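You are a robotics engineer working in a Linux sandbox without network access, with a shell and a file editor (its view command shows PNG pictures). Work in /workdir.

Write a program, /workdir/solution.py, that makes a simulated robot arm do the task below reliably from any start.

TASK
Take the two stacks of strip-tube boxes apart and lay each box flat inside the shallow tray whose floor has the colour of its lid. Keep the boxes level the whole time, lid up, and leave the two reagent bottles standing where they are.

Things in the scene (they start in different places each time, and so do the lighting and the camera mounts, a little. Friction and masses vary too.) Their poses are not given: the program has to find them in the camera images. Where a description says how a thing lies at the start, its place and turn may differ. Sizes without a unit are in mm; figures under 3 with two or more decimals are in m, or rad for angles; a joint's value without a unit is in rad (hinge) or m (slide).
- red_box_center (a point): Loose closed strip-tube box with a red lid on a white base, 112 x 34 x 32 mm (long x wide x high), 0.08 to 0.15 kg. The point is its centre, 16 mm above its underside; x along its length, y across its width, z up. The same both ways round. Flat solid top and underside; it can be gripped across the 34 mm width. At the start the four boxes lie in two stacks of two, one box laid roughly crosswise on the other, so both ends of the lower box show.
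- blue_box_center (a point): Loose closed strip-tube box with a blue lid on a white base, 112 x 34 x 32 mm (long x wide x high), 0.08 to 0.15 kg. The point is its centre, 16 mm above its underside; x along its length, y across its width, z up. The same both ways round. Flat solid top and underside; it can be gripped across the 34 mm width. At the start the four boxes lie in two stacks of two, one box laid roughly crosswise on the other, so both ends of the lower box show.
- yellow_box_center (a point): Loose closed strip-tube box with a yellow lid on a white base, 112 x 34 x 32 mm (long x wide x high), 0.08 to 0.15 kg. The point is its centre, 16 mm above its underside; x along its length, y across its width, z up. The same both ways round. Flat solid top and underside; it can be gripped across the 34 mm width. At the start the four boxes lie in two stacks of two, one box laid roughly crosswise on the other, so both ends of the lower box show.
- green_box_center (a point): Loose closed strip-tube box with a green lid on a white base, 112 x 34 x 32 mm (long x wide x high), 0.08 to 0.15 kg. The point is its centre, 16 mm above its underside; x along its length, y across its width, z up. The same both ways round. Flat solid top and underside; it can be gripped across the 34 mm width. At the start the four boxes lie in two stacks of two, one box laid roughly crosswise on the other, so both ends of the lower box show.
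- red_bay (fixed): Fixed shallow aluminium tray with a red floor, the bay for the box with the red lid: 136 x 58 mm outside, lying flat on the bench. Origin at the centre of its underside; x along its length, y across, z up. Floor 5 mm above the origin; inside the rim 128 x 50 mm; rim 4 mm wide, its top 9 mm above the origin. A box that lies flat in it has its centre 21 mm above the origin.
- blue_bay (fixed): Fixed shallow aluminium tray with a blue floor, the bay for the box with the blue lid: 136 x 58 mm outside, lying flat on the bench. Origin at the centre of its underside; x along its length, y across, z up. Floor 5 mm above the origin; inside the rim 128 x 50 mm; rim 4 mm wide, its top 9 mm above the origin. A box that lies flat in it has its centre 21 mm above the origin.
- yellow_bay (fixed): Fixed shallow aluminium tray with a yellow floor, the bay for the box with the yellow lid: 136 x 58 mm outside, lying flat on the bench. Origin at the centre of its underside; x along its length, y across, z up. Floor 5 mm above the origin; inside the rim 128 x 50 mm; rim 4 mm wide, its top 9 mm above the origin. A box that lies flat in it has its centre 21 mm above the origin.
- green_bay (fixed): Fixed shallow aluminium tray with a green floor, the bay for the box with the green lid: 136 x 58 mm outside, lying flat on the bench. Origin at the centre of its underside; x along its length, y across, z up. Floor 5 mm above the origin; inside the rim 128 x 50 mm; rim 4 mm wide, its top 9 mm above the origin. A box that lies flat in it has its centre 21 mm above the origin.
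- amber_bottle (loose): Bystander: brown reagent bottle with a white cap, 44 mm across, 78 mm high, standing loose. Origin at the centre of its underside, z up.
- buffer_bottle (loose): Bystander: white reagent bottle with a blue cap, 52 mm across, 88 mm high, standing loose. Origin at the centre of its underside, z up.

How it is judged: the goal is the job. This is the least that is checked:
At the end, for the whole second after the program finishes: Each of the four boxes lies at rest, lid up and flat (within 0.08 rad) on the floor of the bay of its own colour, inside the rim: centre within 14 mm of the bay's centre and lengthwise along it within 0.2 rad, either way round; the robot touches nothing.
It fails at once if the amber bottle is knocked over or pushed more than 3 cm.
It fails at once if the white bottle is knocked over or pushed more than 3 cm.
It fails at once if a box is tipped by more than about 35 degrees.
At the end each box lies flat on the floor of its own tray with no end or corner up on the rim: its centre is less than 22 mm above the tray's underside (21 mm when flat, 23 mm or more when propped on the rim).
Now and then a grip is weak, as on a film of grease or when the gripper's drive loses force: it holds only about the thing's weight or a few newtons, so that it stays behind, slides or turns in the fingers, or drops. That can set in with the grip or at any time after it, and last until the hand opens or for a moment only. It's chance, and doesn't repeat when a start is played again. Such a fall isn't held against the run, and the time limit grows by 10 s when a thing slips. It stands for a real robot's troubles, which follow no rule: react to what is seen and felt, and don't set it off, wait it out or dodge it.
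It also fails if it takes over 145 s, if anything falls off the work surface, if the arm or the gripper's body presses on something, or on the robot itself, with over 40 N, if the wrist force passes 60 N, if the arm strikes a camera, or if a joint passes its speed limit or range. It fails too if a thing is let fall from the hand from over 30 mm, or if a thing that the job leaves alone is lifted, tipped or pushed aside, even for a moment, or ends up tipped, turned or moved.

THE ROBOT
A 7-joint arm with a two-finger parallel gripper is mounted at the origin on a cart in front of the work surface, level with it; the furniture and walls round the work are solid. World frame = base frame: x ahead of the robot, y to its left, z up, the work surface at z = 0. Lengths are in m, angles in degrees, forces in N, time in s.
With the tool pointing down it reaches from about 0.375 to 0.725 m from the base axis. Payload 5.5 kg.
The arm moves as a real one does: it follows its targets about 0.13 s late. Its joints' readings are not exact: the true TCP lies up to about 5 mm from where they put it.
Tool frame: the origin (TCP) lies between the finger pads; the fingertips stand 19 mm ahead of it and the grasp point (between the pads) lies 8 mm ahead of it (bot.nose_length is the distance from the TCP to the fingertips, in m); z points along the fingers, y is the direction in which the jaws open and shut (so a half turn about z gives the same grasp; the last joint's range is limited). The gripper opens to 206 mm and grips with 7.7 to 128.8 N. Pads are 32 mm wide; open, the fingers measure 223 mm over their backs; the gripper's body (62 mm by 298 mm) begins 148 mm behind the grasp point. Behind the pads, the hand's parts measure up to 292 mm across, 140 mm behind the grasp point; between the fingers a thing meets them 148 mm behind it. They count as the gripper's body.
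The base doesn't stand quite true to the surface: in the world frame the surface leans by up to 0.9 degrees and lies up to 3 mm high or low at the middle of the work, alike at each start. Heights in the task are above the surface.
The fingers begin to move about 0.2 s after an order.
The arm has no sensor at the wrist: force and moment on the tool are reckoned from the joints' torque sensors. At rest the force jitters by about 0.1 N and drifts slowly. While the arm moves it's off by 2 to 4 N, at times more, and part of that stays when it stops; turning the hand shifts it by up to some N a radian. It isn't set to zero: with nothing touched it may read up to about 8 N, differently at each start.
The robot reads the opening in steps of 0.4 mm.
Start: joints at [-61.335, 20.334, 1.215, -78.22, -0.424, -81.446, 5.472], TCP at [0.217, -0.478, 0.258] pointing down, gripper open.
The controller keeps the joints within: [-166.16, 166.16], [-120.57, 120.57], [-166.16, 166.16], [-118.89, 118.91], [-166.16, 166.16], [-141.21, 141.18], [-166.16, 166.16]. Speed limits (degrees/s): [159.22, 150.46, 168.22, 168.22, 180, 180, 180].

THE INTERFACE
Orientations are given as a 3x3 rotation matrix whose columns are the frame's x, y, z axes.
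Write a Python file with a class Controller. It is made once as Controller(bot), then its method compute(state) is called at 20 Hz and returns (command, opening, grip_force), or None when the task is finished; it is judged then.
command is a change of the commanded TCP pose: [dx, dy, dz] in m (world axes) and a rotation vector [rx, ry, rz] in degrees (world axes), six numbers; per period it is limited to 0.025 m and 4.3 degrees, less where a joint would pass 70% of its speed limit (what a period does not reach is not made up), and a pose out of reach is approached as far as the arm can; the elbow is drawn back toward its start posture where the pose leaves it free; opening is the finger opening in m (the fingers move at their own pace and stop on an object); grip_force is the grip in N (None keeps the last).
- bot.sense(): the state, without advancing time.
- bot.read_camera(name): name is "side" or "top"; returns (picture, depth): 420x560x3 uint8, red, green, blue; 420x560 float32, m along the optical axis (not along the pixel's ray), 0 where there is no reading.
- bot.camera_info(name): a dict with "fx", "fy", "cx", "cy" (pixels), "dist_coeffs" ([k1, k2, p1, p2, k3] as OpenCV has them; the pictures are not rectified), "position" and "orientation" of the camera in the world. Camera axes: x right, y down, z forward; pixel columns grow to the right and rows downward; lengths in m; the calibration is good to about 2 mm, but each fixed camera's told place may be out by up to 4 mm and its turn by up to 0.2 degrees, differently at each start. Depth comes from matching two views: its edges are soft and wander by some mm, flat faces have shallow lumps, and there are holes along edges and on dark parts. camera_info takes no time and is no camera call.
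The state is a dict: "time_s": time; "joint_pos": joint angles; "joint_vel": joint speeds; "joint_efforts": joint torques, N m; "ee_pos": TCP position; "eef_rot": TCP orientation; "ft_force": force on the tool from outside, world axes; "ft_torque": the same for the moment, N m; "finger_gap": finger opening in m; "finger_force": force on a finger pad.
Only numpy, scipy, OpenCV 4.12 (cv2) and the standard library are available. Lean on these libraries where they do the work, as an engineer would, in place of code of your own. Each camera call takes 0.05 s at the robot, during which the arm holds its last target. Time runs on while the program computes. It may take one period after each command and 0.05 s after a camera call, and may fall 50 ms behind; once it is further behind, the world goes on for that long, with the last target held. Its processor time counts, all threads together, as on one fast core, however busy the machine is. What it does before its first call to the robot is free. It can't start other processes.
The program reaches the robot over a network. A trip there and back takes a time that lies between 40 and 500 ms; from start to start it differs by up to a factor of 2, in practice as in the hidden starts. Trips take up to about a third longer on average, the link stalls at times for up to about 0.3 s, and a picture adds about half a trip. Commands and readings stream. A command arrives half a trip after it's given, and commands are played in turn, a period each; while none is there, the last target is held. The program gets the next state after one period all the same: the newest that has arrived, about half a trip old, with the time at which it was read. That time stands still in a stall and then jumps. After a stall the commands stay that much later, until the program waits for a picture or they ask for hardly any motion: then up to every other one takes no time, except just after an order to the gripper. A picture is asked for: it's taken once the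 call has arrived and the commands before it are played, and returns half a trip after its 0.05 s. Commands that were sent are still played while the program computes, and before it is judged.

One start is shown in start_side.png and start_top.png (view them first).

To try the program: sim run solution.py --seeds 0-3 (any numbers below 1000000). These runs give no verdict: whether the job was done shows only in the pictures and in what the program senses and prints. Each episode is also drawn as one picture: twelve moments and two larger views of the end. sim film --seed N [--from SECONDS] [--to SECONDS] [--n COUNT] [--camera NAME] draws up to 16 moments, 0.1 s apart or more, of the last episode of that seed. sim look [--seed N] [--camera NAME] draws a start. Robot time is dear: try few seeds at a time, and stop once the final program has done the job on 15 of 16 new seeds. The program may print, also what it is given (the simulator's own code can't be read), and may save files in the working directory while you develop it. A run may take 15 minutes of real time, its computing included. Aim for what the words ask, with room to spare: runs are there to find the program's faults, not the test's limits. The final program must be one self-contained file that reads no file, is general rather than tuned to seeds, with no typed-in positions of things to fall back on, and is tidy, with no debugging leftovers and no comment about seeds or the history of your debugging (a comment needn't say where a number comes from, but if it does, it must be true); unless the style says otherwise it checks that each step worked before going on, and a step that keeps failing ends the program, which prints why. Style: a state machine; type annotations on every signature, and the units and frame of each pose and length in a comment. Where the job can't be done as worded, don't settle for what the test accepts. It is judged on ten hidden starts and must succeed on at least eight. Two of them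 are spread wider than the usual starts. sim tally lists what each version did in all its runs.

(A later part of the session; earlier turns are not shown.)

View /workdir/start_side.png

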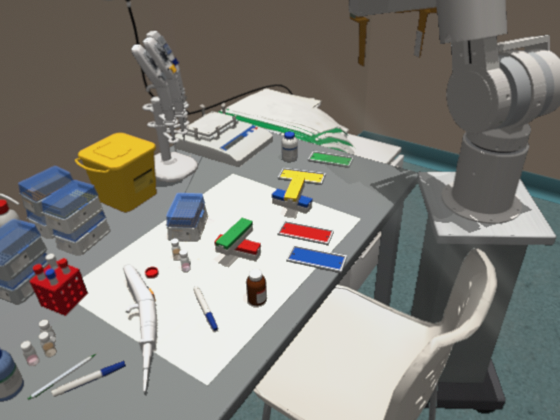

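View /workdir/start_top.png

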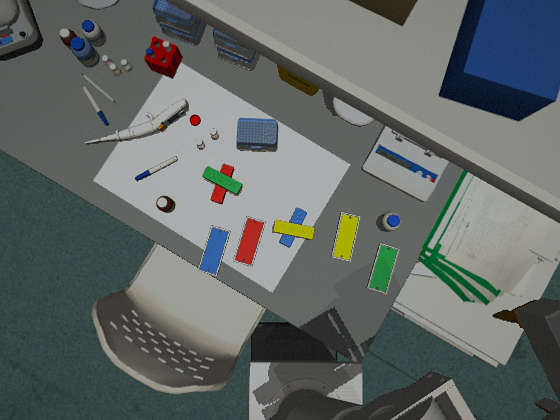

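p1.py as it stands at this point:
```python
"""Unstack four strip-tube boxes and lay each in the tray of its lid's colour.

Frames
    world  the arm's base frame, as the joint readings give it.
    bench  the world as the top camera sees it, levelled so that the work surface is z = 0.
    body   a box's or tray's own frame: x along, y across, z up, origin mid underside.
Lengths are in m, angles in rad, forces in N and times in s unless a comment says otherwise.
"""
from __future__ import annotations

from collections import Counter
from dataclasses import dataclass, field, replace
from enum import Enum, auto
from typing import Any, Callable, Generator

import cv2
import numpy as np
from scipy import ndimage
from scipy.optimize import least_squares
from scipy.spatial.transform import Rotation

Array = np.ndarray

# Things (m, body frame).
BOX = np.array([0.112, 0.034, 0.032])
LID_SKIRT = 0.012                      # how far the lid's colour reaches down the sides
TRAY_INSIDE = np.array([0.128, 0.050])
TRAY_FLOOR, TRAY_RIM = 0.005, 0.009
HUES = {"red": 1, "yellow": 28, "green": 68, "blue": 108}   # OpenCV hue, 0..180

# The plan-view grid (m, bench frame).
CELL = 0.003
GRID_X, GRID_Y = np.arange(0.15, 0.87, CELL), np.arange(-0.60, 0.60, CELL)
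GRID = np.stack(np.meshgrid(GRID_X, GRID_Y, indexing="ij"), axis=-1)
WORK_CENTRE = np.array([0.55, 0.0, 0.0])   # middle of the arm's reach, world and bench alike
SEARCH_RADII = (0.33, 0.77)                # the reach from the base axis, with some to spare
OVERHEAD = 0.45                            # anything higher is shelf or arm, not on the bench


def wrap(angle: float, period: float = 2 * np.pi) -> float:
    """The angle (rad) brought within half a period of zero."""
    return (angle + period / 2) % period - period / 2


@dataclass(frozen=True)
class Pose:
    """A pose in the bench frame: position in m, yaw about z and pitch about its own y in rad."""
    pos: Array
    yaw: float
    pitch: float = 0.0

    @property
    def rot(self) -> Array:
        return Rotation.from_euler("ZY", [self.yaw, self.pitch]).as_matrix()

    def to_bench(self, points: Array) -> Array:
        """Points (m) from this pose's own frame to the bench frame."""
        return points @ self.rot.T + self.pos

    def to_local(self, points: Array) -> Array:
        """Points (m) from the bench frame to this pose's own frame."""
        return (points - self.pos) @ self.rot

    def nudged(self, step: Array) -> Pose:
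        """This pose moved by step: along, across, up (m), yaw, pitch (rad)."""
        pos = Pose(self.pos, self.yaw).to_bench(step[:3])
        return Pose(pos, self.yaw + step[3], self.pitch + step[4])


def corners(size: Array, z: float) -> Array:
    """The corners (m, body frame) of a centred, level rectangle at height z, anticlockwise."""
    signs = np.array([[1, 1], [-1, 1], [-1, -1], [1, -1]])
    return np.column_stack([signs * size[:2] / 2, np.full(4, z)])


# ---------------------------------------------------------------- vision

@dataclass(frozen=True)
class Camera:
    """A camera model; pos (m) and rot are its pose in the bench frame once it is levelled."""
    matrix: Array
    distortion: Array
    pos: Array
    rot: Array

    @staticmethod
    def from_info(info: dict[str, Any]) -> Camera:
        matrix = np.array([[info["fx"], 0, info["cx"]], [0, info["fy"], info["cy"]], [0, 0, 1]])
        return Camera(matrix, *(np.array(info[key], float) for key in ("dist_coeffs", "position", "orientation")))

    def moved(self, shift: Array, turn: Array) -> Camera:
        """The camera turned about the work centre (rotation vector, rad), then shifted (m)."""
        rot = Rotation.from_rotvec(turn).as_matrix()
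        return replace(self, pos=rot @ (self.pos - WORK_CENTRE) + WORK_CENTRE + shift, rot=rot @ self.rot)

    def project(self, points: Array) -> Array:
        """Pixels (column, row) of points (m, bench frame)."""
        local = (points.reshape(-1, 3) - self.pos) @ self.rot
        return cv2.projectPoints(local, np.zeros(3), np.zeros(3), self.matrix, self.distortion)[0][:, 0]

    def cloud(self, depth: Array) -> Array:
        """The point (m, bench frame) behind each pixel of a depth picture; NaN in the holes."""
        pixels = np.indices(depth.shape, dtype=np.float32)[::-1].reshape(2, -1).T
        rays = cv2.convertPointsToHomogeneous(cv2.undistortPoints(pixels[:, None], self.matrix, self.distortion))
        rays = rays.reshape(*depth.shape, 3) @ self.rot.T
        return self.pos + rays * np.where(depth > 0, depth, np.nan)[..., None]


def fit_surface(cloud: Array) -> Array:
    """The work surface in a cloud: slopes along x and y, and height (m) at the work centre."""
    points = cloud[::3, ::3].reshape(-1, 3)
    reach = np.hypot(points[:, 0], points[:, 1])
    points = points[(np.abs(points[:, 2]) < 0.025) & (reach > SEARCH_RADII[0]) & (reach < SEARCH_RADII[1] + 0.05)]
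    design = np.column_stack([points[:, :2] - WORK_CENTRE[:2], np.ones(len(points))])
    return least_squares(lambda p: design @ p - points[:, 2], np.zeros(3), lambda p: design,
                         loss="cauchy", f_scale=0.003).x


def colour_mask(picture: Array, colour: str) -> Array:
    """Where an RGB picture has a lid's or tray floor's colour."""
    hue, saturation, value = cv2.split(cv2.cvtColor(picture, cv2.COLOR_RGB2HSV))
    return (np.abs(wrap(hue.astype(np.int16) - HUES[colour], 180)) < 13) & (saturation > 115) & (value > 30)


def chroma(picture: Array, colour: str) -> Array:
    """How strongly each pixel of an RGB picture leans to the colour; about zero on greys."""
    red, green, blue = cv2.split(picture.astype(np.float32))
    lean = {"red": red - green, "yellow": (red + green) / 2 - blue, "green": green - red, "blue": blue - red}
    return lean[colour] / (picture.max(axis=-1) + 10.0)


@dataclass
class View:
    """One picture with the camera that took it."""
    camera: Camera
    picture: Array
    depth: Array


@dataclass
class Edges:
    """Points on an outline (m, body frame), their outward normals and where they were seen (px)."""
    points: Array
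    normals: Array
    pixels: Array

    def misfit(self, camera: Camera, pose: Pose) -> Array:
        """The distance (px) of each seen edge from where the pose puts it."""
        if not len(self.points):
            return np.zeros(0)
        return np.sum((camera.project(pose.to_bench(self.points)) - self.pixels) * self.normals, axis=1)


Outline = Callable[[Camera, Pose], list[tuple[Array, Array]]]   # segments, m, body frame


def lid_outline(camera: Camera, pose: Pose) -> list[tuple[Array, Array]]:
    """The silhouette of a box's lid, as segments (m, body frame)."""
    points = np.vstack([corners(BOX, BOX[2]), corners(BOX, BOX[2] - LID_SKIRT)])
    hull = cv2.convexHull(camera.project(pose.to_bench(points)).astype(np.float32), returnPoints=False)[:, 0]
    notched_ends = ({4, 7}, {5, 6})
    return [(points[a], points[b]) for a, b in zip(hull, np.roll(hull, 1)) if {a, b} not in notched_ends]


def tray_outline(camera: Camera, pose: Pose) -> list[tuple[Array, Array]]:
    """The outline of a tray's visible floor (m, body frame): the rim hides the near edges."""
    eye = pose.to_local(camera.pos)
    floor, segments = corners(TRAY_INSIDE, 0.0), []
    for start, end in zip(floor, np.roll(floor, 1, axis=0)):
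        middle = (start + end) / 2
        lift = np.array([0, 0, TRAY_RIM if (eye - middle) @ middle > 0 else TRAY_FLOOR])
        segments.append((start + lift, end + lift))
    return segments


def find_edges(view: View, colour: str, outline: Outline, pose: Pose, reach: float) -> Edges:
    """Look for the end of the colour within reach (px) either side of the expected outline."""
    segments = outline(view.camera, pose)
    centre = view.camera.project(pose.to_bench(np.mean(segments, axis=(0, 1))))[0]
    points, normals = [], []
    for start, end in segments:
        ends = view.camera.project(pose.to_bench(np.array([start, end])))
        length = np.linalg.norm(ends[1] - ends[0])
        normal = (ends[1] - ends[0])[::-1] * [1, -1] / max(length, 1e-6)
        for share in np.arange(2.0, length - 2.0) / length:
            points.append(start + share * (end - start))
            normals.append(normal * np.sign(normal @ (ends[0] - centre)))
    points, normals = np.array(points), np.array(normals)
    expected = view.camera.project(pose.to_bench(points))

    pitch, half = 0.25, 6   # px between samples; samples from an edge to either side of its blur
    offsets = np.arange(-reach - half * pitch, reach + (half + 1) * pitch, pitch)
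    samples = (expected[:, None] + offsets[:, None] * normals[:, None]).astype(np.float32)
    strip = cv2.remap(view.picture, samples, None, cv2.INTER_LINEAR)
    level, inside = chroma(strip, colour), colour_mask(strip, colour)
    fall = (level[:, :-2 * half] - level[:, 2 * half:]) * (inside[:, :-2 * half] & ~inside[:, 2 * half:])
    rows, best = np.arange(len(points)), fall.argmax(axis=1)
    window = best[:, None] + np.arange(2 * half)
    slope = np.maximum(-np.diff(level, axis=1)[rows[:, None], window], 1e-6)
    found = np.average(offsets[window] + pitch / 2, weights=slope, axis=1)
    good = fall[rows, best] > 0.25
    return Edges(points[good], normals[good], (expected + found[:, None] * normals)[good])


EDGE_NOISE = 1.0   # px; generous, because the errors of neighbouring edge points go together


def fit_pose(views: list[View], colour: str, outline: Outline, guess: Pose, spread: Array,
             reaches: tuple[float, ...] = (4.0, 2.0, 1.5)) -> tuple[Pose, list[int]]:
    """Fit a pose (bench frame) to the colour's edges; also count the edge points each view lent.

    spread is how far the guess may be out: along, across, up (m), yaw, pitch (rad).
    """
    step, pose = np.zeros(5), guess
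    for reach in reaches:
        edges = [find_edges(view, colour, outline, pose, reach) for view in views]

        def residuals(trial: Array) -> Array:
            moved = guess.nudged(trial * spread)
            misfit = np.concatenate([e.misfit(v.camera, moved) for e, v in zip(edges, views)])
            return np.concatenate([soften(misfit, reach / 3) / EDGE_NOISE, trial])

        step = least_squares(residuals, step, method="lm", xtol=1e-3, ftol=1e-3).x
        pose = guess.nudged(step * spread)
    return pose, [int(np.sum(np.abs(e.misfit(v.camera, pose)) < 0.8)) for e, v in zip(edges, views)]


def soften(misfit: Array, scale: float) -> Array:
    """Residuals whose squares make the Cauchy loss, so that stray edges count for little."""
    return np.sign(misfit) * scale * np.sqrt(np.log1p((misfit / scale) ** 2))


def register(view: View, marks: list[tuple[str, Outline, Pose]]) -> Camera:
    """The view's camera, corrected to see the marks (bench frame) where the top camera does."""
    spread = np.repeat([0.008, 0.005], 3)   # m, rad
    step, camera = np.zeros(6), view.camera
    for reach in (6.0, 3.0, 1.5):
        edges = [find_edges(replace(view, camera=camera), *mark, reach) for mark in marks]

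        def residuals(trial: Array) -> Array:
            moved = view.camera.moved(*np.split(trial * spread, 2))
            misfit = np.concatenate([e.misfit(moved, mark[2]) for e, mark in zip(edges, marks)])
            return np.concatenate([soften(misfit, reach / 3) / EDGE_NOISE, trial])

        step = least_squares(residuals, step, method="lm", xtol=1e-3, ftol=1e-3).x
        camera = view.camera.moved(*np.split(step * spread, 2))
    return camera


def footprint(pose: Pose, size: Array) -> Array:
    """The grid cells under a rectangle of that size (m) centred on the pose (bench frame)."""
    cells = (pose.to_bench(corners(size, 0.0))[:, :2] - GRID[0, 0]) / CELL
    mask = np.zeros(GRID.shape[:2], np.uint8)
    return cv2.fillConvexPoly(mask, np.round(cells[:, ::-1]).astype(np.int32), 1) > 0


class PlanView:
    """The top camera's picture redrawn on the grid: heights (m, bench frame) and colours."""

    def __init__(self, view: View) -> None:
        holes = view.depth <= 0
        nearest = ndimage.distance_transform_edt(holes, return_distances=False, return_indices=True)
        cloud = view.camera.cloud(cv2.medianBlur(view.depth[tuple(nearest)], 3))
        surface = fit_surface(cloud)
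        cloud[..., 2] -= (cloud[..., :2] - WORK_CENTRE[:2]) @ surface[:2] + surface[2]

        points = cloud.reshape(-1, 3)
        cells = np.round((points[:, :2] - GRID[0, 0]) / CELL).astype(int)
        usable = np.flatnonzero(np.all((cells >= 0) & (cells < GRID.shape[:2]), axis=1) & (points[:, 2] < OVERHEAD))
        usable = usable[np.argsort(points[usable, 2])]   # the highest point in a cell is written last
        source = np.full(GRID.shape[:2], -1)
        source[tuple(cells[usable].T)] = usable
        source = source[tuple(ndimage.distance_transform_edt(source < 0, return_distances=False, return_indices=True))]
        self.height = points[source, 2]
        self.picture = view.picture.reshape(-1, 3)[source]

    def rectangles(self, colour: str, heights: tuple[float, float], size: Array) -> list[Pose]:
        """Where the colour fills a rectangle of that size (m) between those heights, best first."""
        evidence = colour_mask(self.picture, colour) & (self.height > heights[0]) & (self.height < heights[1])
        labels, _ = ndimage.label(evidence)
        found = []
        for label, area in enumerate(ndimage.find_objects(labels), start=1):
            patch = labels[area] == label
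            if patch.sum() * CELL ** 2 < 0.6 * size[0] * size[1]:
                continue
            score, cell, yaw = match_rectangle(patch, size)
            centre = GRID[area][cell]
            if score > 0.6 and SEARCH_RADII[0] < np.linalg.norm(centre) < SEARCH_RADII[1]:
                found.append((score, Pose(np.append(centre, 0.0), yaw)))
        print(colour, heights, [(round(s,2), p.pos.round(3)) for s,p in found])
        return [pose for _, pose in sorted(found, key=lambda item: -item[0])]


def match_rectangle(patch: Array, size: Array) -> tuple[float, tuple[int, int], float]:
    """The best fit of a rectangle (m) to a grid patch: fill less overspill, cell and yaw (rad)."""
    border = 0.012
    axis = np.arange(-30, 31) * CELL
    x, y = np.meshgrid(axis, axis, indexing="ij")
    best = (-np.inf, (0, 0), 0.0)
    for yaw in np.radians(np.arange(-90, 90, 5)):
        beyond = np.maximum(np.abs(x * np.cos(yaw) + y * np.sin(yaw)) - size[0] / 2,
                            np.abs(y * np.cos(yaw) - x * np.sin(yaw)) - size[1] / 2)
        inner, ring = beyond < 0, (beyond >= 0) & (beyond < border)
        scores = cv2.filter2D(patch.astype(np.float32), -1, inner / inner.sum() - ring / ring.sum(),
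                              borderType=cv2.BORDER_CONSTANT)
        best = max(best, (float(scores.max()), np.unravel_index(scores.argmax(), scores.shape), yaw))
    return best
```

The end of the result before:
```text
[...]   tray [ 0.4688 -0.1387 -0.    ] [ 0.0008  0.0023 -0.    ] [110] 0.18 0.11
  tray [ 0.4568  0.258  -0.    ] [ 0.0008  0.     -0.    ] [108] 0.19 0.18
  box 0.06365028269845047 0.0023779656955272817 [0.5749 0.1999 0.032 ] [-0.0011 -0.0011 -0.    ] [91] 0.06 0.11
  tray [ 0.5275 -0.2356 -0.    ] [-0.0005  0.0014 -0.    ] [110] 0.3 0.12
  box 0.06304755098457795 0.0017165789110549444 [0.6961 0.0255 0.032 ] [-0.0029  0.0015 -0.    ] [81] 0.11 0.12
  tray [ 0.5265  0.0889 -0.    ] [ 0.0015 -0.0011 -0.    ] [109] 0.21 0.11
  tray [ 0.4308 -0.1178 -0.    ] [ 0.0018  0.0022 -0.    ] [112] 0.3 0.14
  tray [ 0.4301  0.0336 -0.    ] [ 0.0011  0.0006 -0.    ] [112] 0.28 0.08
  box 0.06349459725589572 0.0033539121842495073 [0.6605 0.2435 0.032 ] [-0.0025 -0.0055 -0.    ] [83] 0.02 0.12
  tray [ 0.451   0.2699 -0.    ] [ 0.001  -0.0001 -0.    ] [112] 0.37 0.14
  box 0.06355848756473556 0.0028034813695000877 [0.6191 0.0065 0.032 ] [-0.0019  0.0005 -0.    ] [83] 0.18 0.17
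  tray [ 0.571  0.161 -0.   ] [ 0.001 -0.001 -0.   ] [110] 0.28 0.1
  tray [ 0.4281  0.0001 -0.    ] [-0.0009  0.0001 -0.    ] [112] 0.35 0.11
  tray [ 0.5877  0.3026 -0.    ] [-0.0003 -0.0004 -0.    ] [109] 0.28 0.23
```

```bash
cd /workdir; sed -i 's/^LID_SKIRT = 0.012/LID_SKIRT = 0.009/; /print(colour, heights/d' p1.py
cat > p2.py <<'E'


# ---------------------------------------------------------------- motion

PERIOD = 0.05
Command = tuple[Array, float, float]   # TCP step (m and degrees, world axes), opening (m), grip (N)
Motion = Generator[Command, None, Any]
GRIP_FORCE = 40.0


def arc(start: Pose, end: Pose, share: float, bulge: float = 0.0) -> Pose:
    """The pose (bench frame) a share of the way round the base axis, bowed outward by bulge (m)."""
    ends = np.array([[np.hypot(*p.pos[:2]), np.arctan2(p.pos[1], p.pos[0]), p.pos[2], p.yaw] for p in (start, end)])
    radius, azimuth, z, yaw = ends[0] + share * (ends[1] - ends[0])
    radius += bulge * np.sin(np.pi * share)
    return Pose(np.array([radius * np.cos(azimuth), radius * np.sin(azimuth), z]), yaw)


class Estimate:
    """A few unknowns, refined by one linear measurement at a time (a Kalman update)."""

    def __init__(self, spread: list[float]) -> None:
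        self.value, self.covariance = np.zeros(len(spread)), np.diag(np.square(spread))

    def spread(self, row: Array) -> float:
        return float(np.sqrt(row @ self.covariance @ row))

    def update(self, row: Array, surprise: float, noise: float) -> None:
        gain = self.covariance @ row / (self.spread(row) ** 2 + noise ** 2)
        self.value = self.value + gain * surprise
        self.covariance = self.covariance - np.outer(gain, row @ self.covariance)


class Hand:
    """Moves the hand, pointing down. Its poses are those of the fingertips, in the bench frame."""

    def __init__(self, state: dict[str, Any], nose: float, level: Array) -> None:
        self.state = state
        self.nose = nose     # m, TCP to fingertips
        self.level = level   # rotation from world axes to bench axes
        self.offset = Estimate([0.007, 0.007])         # m, bench x and y less those the joints give
        self.sag = Estimate([0.005, 0.004, 0.004])     # likewise for z: m at the work centre, slopes
        self.opening = float(state["finger_gap"])      # m
        self.resync()

    def resync(self) -> None:
        """Take the commanded TCP pose (m, world frame) to be the measured one."""
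        self.tcp, self.tcp_rot = np.array(self.state["ee_pos"]), np.array(self.state["eef_rot"])

    @staticmethod
    def sag_row(pos: Array) -> Array:
        return np.append(1.0, pos[:2] - WORK_CENTRE[:2])

    def correction(self, pos: Array) -> Array:
        """What is added (m, bench frame) to the position that the joints give."""
        return np.append(self.offset.value, self.sag.value @ self.sag_row(pos))

    def to_bench(self, tcp: Array, rot: Array) -> Pose:
        """The fingertips' pose for a TCP pose (m, world frame)."""
        pos = self.level @ (tcp + self.nose * rot[:, 2] - WORK_CENTRE) + WORK_CENTRE
        azimuth = np.arctan2(pos[1], pos[0])
        return Pose(pos + self.correction(pos), azimuth + wrap(np.arctan2(rot[1, 0], rot[0, 0]) - azimuth))

    @property
    def pose(self) -> Pose:
        return self.to_bench(self.state["ee_pos"], self.state["eef_rot"])

    @property
    def target(self) -> Pose:
        return self.to_bench(self.tcp, self.tcp_rot)

    @property
    def time(self) -> float:
        return self.state["time_s"]

    def hold(self) -> Command:
        return np.zeros(6), self.opening, GRIP_FORCE

    def step_to(self, pose: Pose) -> Command:
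        """The command that brings the target to the pose in one period."""
        rot = self.level.T @ pose.rot @ np.diag([1, -1, -1])
        tips = self.level.T @ (pose.pos - self.correction(pose.pos) - WORK_CENTRE) + WORK_CENTRE
        tcp = tips - self.nose * rot[:, 2]
        step = np.append(tcp - self.tcp, Rotation.from_matrix(rot @ self.tcp_rot.T).as_rotvec(degrees=True))
        self.tcp, self.tcp_rot = tcp, rot
        return step, self.opening, GRIP_FORCE

    def glide(self, goal: Pose, speed: float, bulge: float = 0.0) -> Motion:
        """Move the target smoothly to the goal at up to speed (m/s), bowed outward by bulge (m)."""
        start = self.target
        length = np.linalg.norm(np.diff([arc(start, goal, s, bulge).pos for s in np.linspace(0, 1, 9)], axis=0), axis=1).sum()
        turn = abs(goal.yaw - start.yaw)
        acceleration, turn_rate = 1.2, 1.3   # m/s^2, rad/s
        duration = max(1.5 * length / speed, np.sqrt(6 * length / acceleration), 1.5 * turn / turn_rate, np.sqrt(turn), 0.1)
        for phase in np.linspace(0, 1, int(np.ceil(duration / PERIOD)) + 1)[1:]:
            yield self.step_to(arc(start, goal, phase ** 2 * (3 - 2 * phase), bulge))

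    def settle(self, patience: float = 1.2) -> Motion:
        """Wait for the arm to come to rest at its target; returns whether it did within patience (s)."""
        deadline = self.time + patience
        while self.time < deadline:
            yield self.hold()
            turn = Rotation.from_matrix(self.tcp_rot @ self.state["eef_rot"].T).magnitude()
            if (np.linalg.norm(self.state["ee_pos"] - self.tcp) < 0.003 and turn < 0.01
                    and np.abs(self.state["joint_vel"]).max() < 0.8):   # degrees/s
                return True
        return False

    def move(self, goal: Pose, speed: float, bulge: float = 0.0) -> Motion:
        """Go to the goal and stop there; returns whether the arm arrived."""
        for _ in range(3):
            yield from self.glide(goal, speed, bulge)
            if (yield from self.settle()):
                return True
            self.resync()
            bulge = 0.0
        return False

    def set_fingers(self, opening: float) -> Motion:
        """Order an opening (m) and wait until the fingers are there or press on something."""
        closing = opening < self.state["finger_gap"]
        self.opening, deadline, firm = opening, self.time + 3.0, 0
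        while self.time < deadline and firm < 3 and abs(self.state["finger_gap"] - opening) > 0.002:
            gap, time = self.state["finger_gap"], self.time
            yield self.hold()
            if self.time > time:
                stopped = abs(self.state["finger_gap"] - gap) < 0.0005
                firm = firm + 1 if closing and stopped and self.state["finger_force"] > 0.3 else 0

    def feel_down(self, lowest: float) -> Motion:
        """Creep down until the hand bears on something, to lowest (m, bench z) at most.

        Returns whether it met something.
        """
        speed, lead, contact = 0.008, 0.004, 6.0   # m/s; m the target may run ahead of the arm; N
        pose, free, deadline = self.target, self.state["ft_force"][2], self.time + 8.0
        while self.time < deadline and self.pose.pos[2] > lowest + 0.001:
            if self.state["ft_force"][2] - free > contact:
                return True
            z = max(pose.pos[2] - speed * PERIOD, self.pose.pos[2] - lead, lowest - 0.001)
            pose = at_height(pose, min(z, pose.pos[2]))
            yield self.step_to(pose)
        return False


def at_height(pose: Pose, z: float) -> Pose:
    """The level pose with the same place and yaw at height z (m, bench frame)."""
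    return Pose(np.append(pose.pos[:2], z), pose.yaw)
E
cat > exp.py <<'E'

import pickle
class Controller:
    def __init__(s,bot): s.bot=bot; s.g=None; s.log=[]; s.pics=[]; s.tag=''; s.hand=None
    def compute(s,st):
        if s.g is None: s.st=st; s.g=s.run()
        if s.hand: s.hand.state=st
        try: c=next(s.g)
        except StopIteration:
            pickle.dump(dict(log=s.log,pics=s.pics,info={c:s.bot.camera_info(c) for c in('top','side')}),open('/workdir/e%d.pkl'%int(abs(s.bot.camera_info('top')['position'][0])*1e4),'wb'));return None
        s.log.append((s.tag,st,s.hand.tcp.copy(),s.hand.opening))
        return c
    def snap(s,tag):
        p=s.hand.pose
        s.pics.append((tag,(p.pos,p.yaw),{c:s.bot.read_camera(c) for c in('top','side')}));print(tag,round(s.hand.time,2),p.pos.round(4))
    def run(s):
        cams={c:Camera.from_info(s.bot.camera_info(c)) for c in('top','side')}
        im={c:s.bot.read_camera(c) for c in cams}
        sl=np.mean([fit_surface(cams[c].cloud(im[c][1])) for c in cams],0);turn=np.array([-sl[1],sl[0],0])
        V={c:View(cams[c].moved(np.zeros(3),turn),*im[c]) for c in cams}
        h=s.hand=Hand(s.st,s.bot.nose_length,Rotation.from_rotvec(turn).as_matrix())
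        s.pics.append(('start',None,im))
        pv=PlanView(V['top']);sp=np.array([.01,.01,1e-6,.1,1e-6])
        park=at_height(h.pose,.14);h.opening=0
        yield from h.glide(park,.3)
        for n,c in enumerate(('green','yellow')):
            tray=fit_pose([V['top']],c,tray_outline,pv.rectangles(c,(-.02,.024),TRAY_INSIDE)[0],sp)[0]
            box=fit_pose([V['top']],c,lid_outline,at_height(pv.rectangles(c,(.016,.11),BOX)[0],.032),sp)[0]
            box=replace(box,yaw=tray.yaw+wrap(box.yaw-tray.yaw,np.pi));print(box,tray)
            s.tag='go';print((yield from h.move(at_height(box,.13),.45)))
            if n==0:
                yield from h.move(at_height(box,.077),.2);s.tag='tap'
                print((yield from h.feel_down(.05)),h.pose.pos)
                h.sag.update(h.sag_row(h.pose.pos),.064-h.pose.pos[2],.0007)
                s.tag='up';yield from h.move(at_height(box,.075),.2)
            s.tag='open';yield from h.set_fingers(.068)
            s.tag='down';yield from h.move(at_height(box,.044),.15)
            s.tag='close';yield from h.set_fingers(0)
            s.tag='lift';yield from h.move(at_height(box,.075),.15);s.snap(c+' lifted')
            yield from h.move(at_height(box,.125),.15)
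            s.tag='carry';yield from h.move(arc(at_height(box,.125),at_height(tray,.125),.5),.3);s.snap(c+' mid')
            yield from h.move(at_height(tray,.125),.3);s.snap(c+' high')
            yield from h.move(at_height(tray,.035),.2);s.snap(c+' hover')
            yield from h.move(at_height(tray,.026),.2)
            s.tag='lower';print((yield from h.feel_down(.008)),h.pose.pos)
            s.tag='ease';yield from h.move(h.pose,.1);s.snap(c+' down')
            s.tag='release';yield from h.set_fingers(.056)
            s.tag='rise';yield from h.move(at_height(tray,.13),.2)
        yield from h.move(park,.45);s.snap('end')
E
cat p1.py p2.py exp.py > e.py; sim run e.py --seeds 0; ls . pics
```

```text
seed 0: stopped at 26.57 s: the force at the wrist passed 60 N (26.57 s, 0.08 s of it while the program computed)
  peaks (forces smoothed over 0.04 s; joint_speed as a share of its limit): {'wrist_N': 61.44, 'joint_speed': 0.23}
  printed:
    Pose(pos=array([0.66810822, 0.18915722, 0.032     ]), yaw=np.float64(-0.7641179481634186), pitch=np.float64(-9.418589733584914e-13)) Pose(pos=array([ 5.31808329e-01,  2.22186172e-01, -2.33580418e-10]), yaw=np.float64(-0.19342962937068614), pitch=np.float64(8.196637448341006e-12))
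    True
    True [0.66825393 0.18921927 0.0614625 ]
    green lifted 14.32 [0.6693 0.1904 0.077 ]
    green mid 18.01 [0.6001 0.2095 0.125 ]
    green high 21.97 [0.5315 0.222  0.125 ]
    green hover 23.43 [0.5307 0.2216 0.0344]
    True [0.5314975  0.2219999  0.01484367]
seed 0 drawn, picture: /workdir/pics/film_7_0.png
1 run
.:
cap.py
d
e.py
exp.py
p1.py
p2.py
pics
s.png
start_side.png
start_top.png
t.png
t1.py
t2.py
v.py
v2.py
z.png

pics:
film_7_0.png
```

View /workdir/pics/film_7_0.png

```bash
cd /workdir; python3 - <<'E'
s=open('exp.py').read()
s=s.replace("        return c\n","        if s.tag in('tap','lower','ease','up'):print(s.tag,round(st['time_s'],2),round(s.hand.tcp[2]*1e3,2),round(st['ee_pos'][2]*1e3,2),st['ft_force'].round(1),st['ft_torque'].round(2))\n        return c\n")
s=s.replace("for n,c in enumerate(('green','yellow'))","for n,c in enumerate(('green',))")
open('exp.py','w').write(s)
s=open('p2.py').read()
s=s.replace("0.008, 0.004, 6.0","0.004, 0.002, 5.0")
open('p2.py','w').write(s)
E
cat p1.py p2.py exp.py > e.py; sim run e.py --seeds 0 > o.txt; head -5 o.txt; grep -c . o.txt; cat o.txt | awk 'NR>5' | head -330
```

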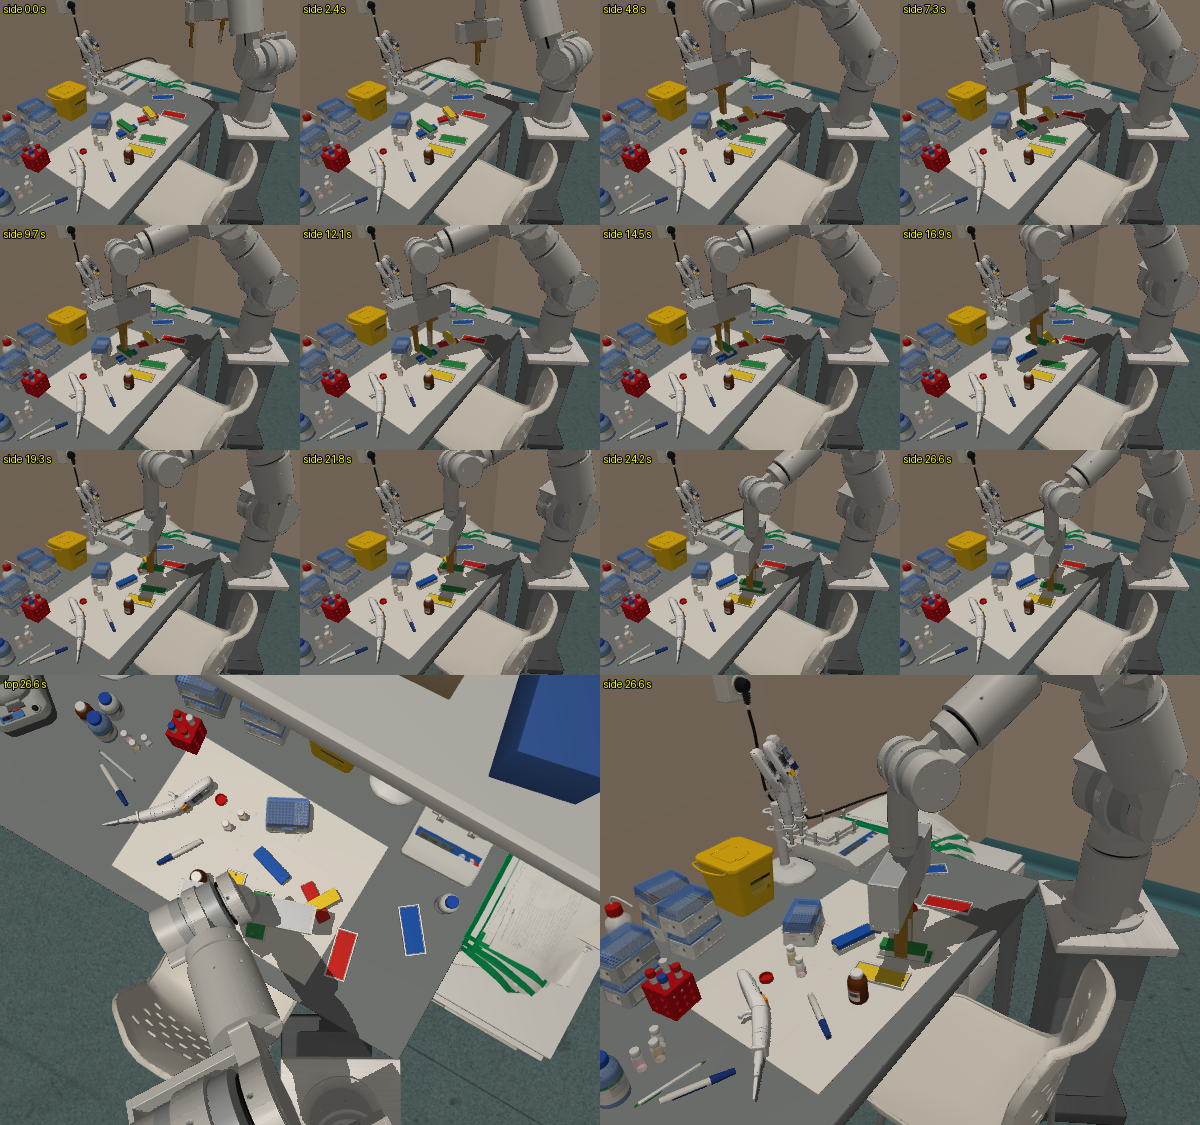

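```text
seed 0: ran (40.99 s, 0.12 s of it while the program computed)
  peaks (forces smoothed over 0.04 s; joint_speed as a share of its limit): {'wrist_N': 30.08, 'joint_speed': 0.26}
  printed:
    Pose(pos=array([0.66810822, 0.18915722, 0.032     ]), yaw=np.float64(-0.7641179481634186), pitch=np.float64(-9.418589733584914e-13)) Pose(pos=array([ 5.31808329e-01,  2.22186172e-01, -2.33580418e-10]), yaw=np.float64(-0.19342962937068614), pitch=np.float64(8.196637448341006e-12))
    True
186
    tap 8.0 97.16 95.95 [-0.2  2.3 -3.7] [0.28 0.23 0.11]
    tap 8.05 96.96 95.96 [ 0.2  2.6 -3.7] [0.33 0.17 0.1 ]
    tap 8.11 96.76 95.98 [ 0.3  2.6 -3.7] [0.34 0.16 0.11]
    tap 8.16 96.56 95.99 [ 0.2  2.5 -3.7] [0.33 0.17 0.11]
    tap 8.2 96.36 95.99 [ 0.1  2.4 -3.6] [0.32 0.18 0.11]
    tap 8.25 96.16 96.01 [-0.3  2.2 -3.4] [0.28 0.23 0.11]
    tap 8.3 95.96 96.03 [-0.3  2.4 -3.3] [0.3  0.24 0.11]
    tap 8.36 95.76 96.04 [-0.3  1.9 -3.1] [0.25 0.23 0.1 ]
    tap 8.41 95.56 96.11 [-0.9  2.4 -3.2] [0.3  0.32 0.13]
    tap 8.45 95.36 96.21 [-0.6  2.6 -3. ] [0.33 0.27 0.13]
    tap 8.51 95.16 96.37 [ 0.2  2.9 -3.6] [0.36 0.17 0.12]
    tap 8.56 94.96 96.46 [-0.2  3.  -3.4] [0.39 0.25 0.14]
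    tap 8.6 94.76 96.49 [-0.1  2.3 -3.9] [0.28 0.24 0.11]
    tap 8.65 94.56 96.5 [-0.4  2.3 -3.7] [0.29 0.3  0.12]
    tap 8.7 94.51 96.52 [-0.6  2.5 -3.7] [0.31 0.32 0.12]
    tap 8.75 94.51 96.53 [-0.3  2.7 -4.1] [0.34 0.28 0.13]
    tap 8.81 94.36 96.37 [-0.3  2.6 -3.8] [0.32 0.27 0.13]
    tap 8.86 94.16 96.02 [-0.2  2.7 -3.4] [0.35 0.24 0.13]
    tap 8.91 93.96 95.61 [-0.2  2.5 -3.9] [0.33 0.25 0.12]
    tap 8.95 93.76 95.29 [-1.1  2.1 -3.7] [0.24 0.38 0.12]
    tap 8.99 93.56 95.01 [-0.6  2.  -3.4] [0.24 0.3  0.1 ]
    tap 9.05 93.36 94.72 [-1.4  1.5 -4.1] [0.15 0.45 0.1 ]
    tap 9.1 93.16 94.52 [-1.3  1.7 -4. ] [0.14 0.44 0.11]
    tap 9.16 92.96 94.33 [-0.9  2.  -3.8] [0.22 0.38 0.11]
    tap 9.21 92.76 94.18 [-1.   1.7 -3.5] [0.19 0.34 0.1 ]
    tap 9.26 92.56 94.03 [-1.1  1.9 -2.9] [0.22 0.35 0.11]
    tap 9.31 92.36 93.88 [-0.8  1.8 -3. ] [0.22 0.32 0.11]
    tap 9.35 92.16 93.74 [-0.1  2.2 -3.3] [0.27 0.21 0.11]
    tap 9.41 91.96 93.57 [-0.7  2.3 -3.6] [0.27 0.32 0.11]
    tap 9.45 91.76 93.44 [-0.8  2.2 -3.7] [0.26 0.35 0.11]
    tap 9.45 91.56 93.44 [-0.8  2.2 -3.7] [0.26 0.35 0.11]
    tap 9.55 91.36 93.14 [-0.4  1.9 -3.9] [0.21 0.29 0.1 ]
    tap 9.61 91.16 92.97 [-0.6  1.7 -3.7] [0.17 0.33 0.09]
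    tap 9.66 90.96 92.84 [-0.7  1.3 -3.6] [0.12 0.34 0.08]
    tap 9.7 90.76 92.73 [-0.6  1.1 -3.8] [0.08 0.31 0.06]
    tap 9.76 90.56 92.52 [-0.4  1.1 -3.7] [0.07 0.28 0.06]
    tap 9.81 90.36 92.22 [ 0.   1.1 -3. ] [0.08 0.18 0.05]
    tap 9.85 90.16 91.92 [ 0.4  1.8 -2.8] [0.21 0.12 0.07]
    tap 9.91 89.96 91.47 [-0.2  1.6 -2.2] [0.21 0.16 0.07]
    tap 9.95 89.76 91.16 [-0.2  1.3 -2.5] [0.13 0.18 0.06]
    tap 10.01 89.56 90.82 [-0.9  1.1 -3.1] [0.09 0.34 0.07]
    tap 10.06 89.36 90.57 [-0.5  2.1 -2.9] [0.24 0.29 0.1 ]
    tap 10.09 89.16 90.43 [-0.5  2.4 -2.9] [0.31 0.26 0.12]
    tap 10.16 88.96 90.18 [ 0.1  2.6 -2.7] [0.35 0.14 0.12]
    tap 10.21 88.76 89.99 [-0.1  2.2 -3.3] [0.27 0.2  0.1 ]
    tap 10.25 88.56 89.82 [ 0.1  2.1 -3.2] [0.26 0.16 0.08]
    tap 10.3 88.36 89.61 [ 0.4  1.9 -3.1] [0.23 0.12 0.08]
    tap 10.35 88.16 89.39 [-0.   1.8 -3. ] [0.21 0.18 0.08]
    tap 10.4 87.96 89.18 [ 0.1  2.4 -3. ] [0.31 0.16 0.11]
    tap 10.45 87.76 88.97 [ 0.   2.8 -3.4] [0.36 0.18 0.12]
    tap 10.51 87.56 88.72 [-0.1  3.1 -3.4] [0.42 0.2  0.14]
    tap 10.56 87.36 88.52 [-0.2  2.9 -3.3] [0.39 0.22 0.13]
    tap 10.61 87.16 88.32 [ 0.2  2.7 -3.2] [0.37 0.14 0.12]
    tap 10.65 86.96 88.15 [ 0.3  2.5 -3.1] [0.31 0.13 0.11]
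    tap 10.7 86.76 87.96 [ 0.4  2.7 -3. ] [0.36 0.11 0.11]
    tap 10.75 86.56 87.76 [-0.2  2.7 -2.9] [0.36 0.18 0.12]
    tap 10.8 86.36 87.56 [-0.1  2.7 -2.7] [0.38 0.18 0.13]
    tap 10.85 86.16 87.35 [-0.2  3.  -2.4] [0.43 0.18 0.14]
    tap 10.9 85.96 87.15 [-0.1  3.  -2.7] [0.43 0.19 0.14]
    tap 10.96 85.76 86.92 [-0.   3.1 -3.5] [0.42 0.21 0.14]
    tap 11.0 85.56 86.75 [ 0.2  3.1 -3.8] [0.4  0.19 0.14]
    tap 11.06 85.36 86.52 [ 0.1  2.6 -3.5] [0.35 0.2  0.12]
    tap 11.1 85.16 86.35 [-0.4  2.3 -4. ] [0.3  0.28 0.11]
    tap 11.16 84.96 86.12 [-0.7  2.6 -4.3] [0.31 0.34 0.14]
    tap 11.21 84.76 85.91 [-0.6  2.5 -4.4] [0.29 0.33 0.12]
    tap 11.26 84.56 85.72 [-1.1  2.1 -4.3] [0.25 0.43 0.13]
    tap 11.3 84.36 85.55 [-1.3  2.3 -4.3] [0.27 0.46 0.13]
    tap 11.34 84.16 85.38 [-1.4  2.6 -4.7] [0.3  0.5  0.15]
    tap 11.4 83.96 85.15 [-1.2  2.5 -4.2] [0.31 0.43 0.15]
    tap 11.46 83.76 84.91 [-0.6  2.4 -4.6] [0.27 0.36 0.13]
    tap 11.51 83.56 84.72 [-0.9  2.7 -4.7] [0.32 0.4  0.14]
    tap 11.55 83.36 84.54 [-0.6  3.  -4.4] [0.37 0.36 0.15]
    tap 11.61 83.16 84.32 [-0.8  3.  -4. ] [0.39 0.34 0.15]
    tap 11.66 82.96 84.12 [-0.6  2.9 -3.8] [0.38 0.32 0.15]
    tap 11.7 82.76 83.95 [-0.3  2.8 -3.9] [0.36 0.26 0.13]
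    tap 11.75 82.56 83.74 [-0.   2.4 -3.8] [0.3  0.23 0.11]
    tap 11.8 82.36 83.55 [ 0.5  2.8 -4. ] [0.34 0.16 0.11]
    tap 11.86 82.16 83.32 [ 0.3  2.7 -4.2] [0.31 0.19 0.11]
    tap 11.9 81.96 83.15 [ 1.   2.5 -4.3] [0.3  0.07 0.09]
    tap 11.96 81.76 82.91 [ 1.2  2.8 -4.3] [0.35 0.05 0.09]
    tap 12.01 81.56 82.72 [ 0.8  2.2 -4.5] [0.26 0.11 0.09]
    tap 12.05 81.36 82.55 [ 0.5  2.3 -4.5] [0.26 0.15 0.09]
    tap 12.1 81.16 82.35 [ 0.5  2.3 -4.2] [0.28 0.13 0.1 ]
    tap 12.15 80.96 82.15 [ 1.   2.4 -4.2] [0.27 0.07 0.09]
    tap 12.21 80.76 81.93 [-0.2  2.8 -0.5] [0.38 0.36 0.1 ]
    True [0.66824334 0.1892104  0.0615309 ]
    up 12.26 82.03 81.89 [-1.3  3.2  4.5] [0.51 0.71 0.12]
    up 12.31 85.05 81.9 [-2.1  3.   4.4] [0.43 0.94 0.13]
    up 12.36 88.65 81.9 [-2.9  2.7  4.4] [0.38 1.16 0.14]
    up 12.4 91.67 81.89 [-3.5  2.8  6.6] [0.4  1.33 0.14]
    up 12.46 92.94 81.87 [-2.9  3.2  8.5] [0.51 1.16 0.13]
    up 12.51 92.94 81.87 [-2.3  3.   8.5] [0.45 1.05 0.13]
    up 12.55 92.94 81.87 [-2.3  3.   8.5] [0.45 1.04 0.12]
    up 12.6 92.94 82.02 [ 1.3  3.5 -4.5] [0.46 0.03 0.12]
    up 12.64 92.94 82.54 [ 0.2  3.3 -4.6] [0.43 0.19 0.14]
    up 12.7 92.94 84.16 [-0.5  2.8 -5. ] [0.37 0.25 0.13]
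    up 12.75 92.94 86.16 [-0.6  3.4 -3.7] [0.49 0.25 0.16]
    up 12.81 92.94 88.46 [ 0.8  3.4 -4.4] [0.41 0.13 0.13]
    up 12.85 92.94 89.78 [ 0.1  2.4 -3.7] [0.29 0.21 0.11]
    up 12.91 92.94 91.05 [-0.3  1.9 -4. ] [0.21 0.29 0.09]
    up 12.95 92.94 91.57 [-0.1  1.3 -4.3] [0.1  0.24 0.06]
    green lifted 16.31 [0.6692 0.1908 0.077 ]
    green mid 19.82 [0.6    0.2095 0.1249]
    green high 23.73 [0.5316 0.2221 0.125 ]
    green hover 25.45 [0.5308 0.2216 0.0342]
    lower 26.44 42.54 43.11 [-2.7  0.7 -4.6] [-0.05  0.58  0.14]
    lower 26.49 42.34 42.93 [-2.3  0.8 -4.4] [-0.05  0.54  0.12]
    lower 26.55 42.14 42.93 [-2.4  0.8 -4.5] [-0.04  0.54  0.13]
    lower 26.6 41.94 42.95 [-2.6  0.5 -4.6] [-0.1   0.57  0.13]
    lower 26.64 41.74 42.97 [-2.5  0.5 -4.9] [-0.1   0.57  0.13]
    lower 26.68 41.54 42.96 [-2.5  0.8 -4.6] [-0.08  0.56  0.13]
    lower 26.74 41.34 42.76 [-2.2  0.5 -4.9] [-0.12  0.52  0.11]
    lower 26.79 41.14 42.49 [-1.8  0.5 -4.8] [-0.13  0.44  0.09]
    lower 26.85 40.94 42.12 [-2.5  0.1 -4.9] [-0.2   0.57  0.11]
    lower 26.88 40.74 41.92 [-2.7  0.  -4.7] [-0.2   0.59  0.12]
    lower 26.92 40.54 41.74 [-2.4  0.4 -5. ] [-0.14  0.55  0.12]
    lower 26.92 40.34 41.74 [-2.4  0.4 -5. ] [-0.14  0.55  0.12]
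    lower 26.92 40.14 41.74 [-2.4  0.4 -5. ] [-0.14  0.55  0.12]
    lower 26.92 39.94 41.74 [-2.4  0.4 -5. ] [-0.14  0.55  0.12]
    lower 27.13 39.74 40.95 [-1.7  1.1 -5.3] [-0.02  0.44  0.1 ]
    lower 27.2 39.54 40.91 [-1.6  1.4 -5.1] [0.03 0.42 0.1 ]
    lower 27.25 39.34 40.9 [-1.4  1.4 -5.3] [0.05 0.4  0.11]
    lower 27.29 39.14 40.9 [-1.2  1.3 -5.6] [0.   0.37 0.08]
    lower 27.35 38.94 40.89 [-1.3  1.5 -5.3] [0.03 0.39 0.1 ]
    lower 27.39 38.78 40.78 [-1.2  1.6 -5.4] [0.04 0.35 0.09]
    lower 27.45 38.58 40.55 [-1.2  1.6 -4.7] [0.07 0.32 0.09]
    lower 27.49 38.38 40.34 [-1.4  1.8 -4.6] [0.1  0.39 0.11]
    lower 27.55 38.18 40.05 [-1.9  1.9 -4.5] [0.15 0.45 0.14]
    lower 27.59 37.98 39.85 [-2.1  2.1 -4.2] [0.18 0.48 0.14]
    lower 27.64 37.78 39.65 [-2.3  2.1 -5. ] [0.15 0.53 0.15]
    lower 27.69 37.58 39.47 [-2.3  1.9 -5. ] [0.12 0.54 0.15]
    lower 27.74 37.38 39.29 [-2.3  1.6 -5. ] [0.07 0.54 0.14]
    lower 27.8 37.18 39.11 [-2.9  1.3 -4.7] [0.03 0.63 0.16]
    lower 27.84 36.98 38.98 [-2.8  1.8 -4.8] [0.13 0.61 0.17]
    lower 27.9 36.8 38.8 [-2.7  2.1 -4.5] [0.17 0.59 0.18]
    lower 27.95 36.6 38.57 [-3.1  1.3 -4.4] [0.05 0.66 0.17]
    lower 28.0 36.4 38.3 [-3.3  1.6 -4.4] [0.08 0.69 0.18]
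    lower 28.05 36.2 38.03 [-2.8  1.7 -4.5] [0.11 0.59 0.17]
    lower 28.1 36.0 37.78 [-2.3  1.6 -4.2] [0.12 0.51 0.14]
    lower 28.15 35.8 37.56 [-2.4  1.9 -4.7] [0.15 0.55 0.16]
    lower 28.19 35.6 37.41 [-2.5  1.7 -4.8] [0.08 0.55 0.14]
    lower 28.25 35.4 37.19 [-2.5  1.7 -5. ] [0.1  0.57 0.15]
    lower 28.3 35.2 37.01 [-2.4  2.  -4.6] [0.13 0.55 0.15]
    lower 28.34 35.0 36.86 [-1.9  1.7 -4.3] [0.1  0.46 0.12]
    lower 28.39 34.8 36.66 [-1.7  1.8 -4.5] [0.11 0.41 0.11]
    lower 28.42 34.6 36.56 [-1.9  1.8 -4.4] [0.1  0.44 0.12]
    lower 28.42 34.56 36.56 [-1.9  1.8 -4.4] [0.1  0.44 0.12]
    lower 28.42 34.56 36.56 [-1.9  1.8 -4.4] [0.1  0.44 0.12]
    lower 28.42 34.56 36.56 [-1.9  1.8 -4.4] [0.1  0.44 0.12]
    lower 28.42 34.56 36.56 [-1.9  1.8 -4.4] [0.1  0.44 0.12]
    lower 28.7 34.36 35.42 [-1.   2.3 -4.7] [0.21 0.3  0.1 ]
    lower 28.75 34.16 35.22 [-1.1  2.5 -4.5] [0.25 0.3  0.11]
    lower 28.79 33.96 35.08 [-1.3  2.7 -4.4] [0.27 0.36 0.12]
    lower 28.84 33.76 34.94 [-1.7  3.1 -4.9] [0.3  0.44 0.15]
    lower 28.89 33.56 34.79 [-1.8  2.3 -4.5] [0.2  0.45 0.14]
    lower 28.95 33.36 34.64 [-1.6  2.1 -4.4] [0.17 0.41 0.13]
    lower 29.0 33.16 34.55 [-1.7  1.9 -4.3] [0.15 0.43 0.13]
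    lower 29.04 32.96 34.47 [-1.9  1.9 -4.6] [0.13 0.45 0.12]
    lower 29.1 32.76 34.34 [-1.8  1.4 -4.4] [0.06 0.43 0.11]
    lower 29.14 32.56 34.22 [-1.9  1.3 -4.3] [0.05 0.46 0.12]
    lower 29.2 32.36 34.02 [-2.   1.4 -4.4] [0.06 0.48 0.12]
    lower 29.24 32.16 33.87 [-1.9  1.2 -4.8] [0.02 0.46 0.11]
    lower 29.29 31.96 33.69 [-1.9  1.3 -5. ] [0.03 0.49 0.12]
    lower 29.35 31.76 33.42 [-1.9  1.5 -4.1] [0.08 0.46 0.13]
    lower 29.39 31.56 33.2 [-2.3  1.5 -5.2] [0.03 0.53 0.14]
    lower 29.44 31.36 32.94 [-1.9  1.4 -5.1] [0.03 0.45 0.12]
    lower 29.49 31.16 32.71 [-1.8  1.2 -5.1] [-0.02  0.45  0.1 ]
    lower 29.55 30.96 32.48 [-2.6  1.8 -5. ] [0.1  0.57 0.16]
    lower 29.59 30.76 32.33 [-2.8  1.7 -5.1] [0.07 0.62 0.17]
    lower 29.65 30.56 32.13 [-2.   1.4 -5.8] [-0.    0.51  0.12]
    lower 29.7 30.36 31.95 [-1.5  1.4 -5.8] [-0.    0.42  0.1 ]
    lower 29.73 30.16 31.82 [-1.6  1.9 -5.3] [0.09 0.43 0.12]
    lower 29.79 29.96 31.61 [-1.8  2.4 -2.3] [0.25 0.51 0.15]
    True [0.53164261 0.22204643 0.01482006]
    ease 29.84 30.76 31.56 [-4.5  2.6 10.2] [0.55 1.3  0.15]
    ease 29.89 31.56 31.57 [-4.9  2.5  9.2] [0.46 1.4  0.16]
    ease 29.94 31.56 31.57 [-5.4  2.   8.2] [0.32 1.5  0.16]
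    green down 29.99 [0.5317 0.2221 0.0148]
    end 39.17 [ 0.219  -0.4774  0.14  ]
seed 0 drawn, picture: /workdir/pics/film_8_0.png
1 run
```

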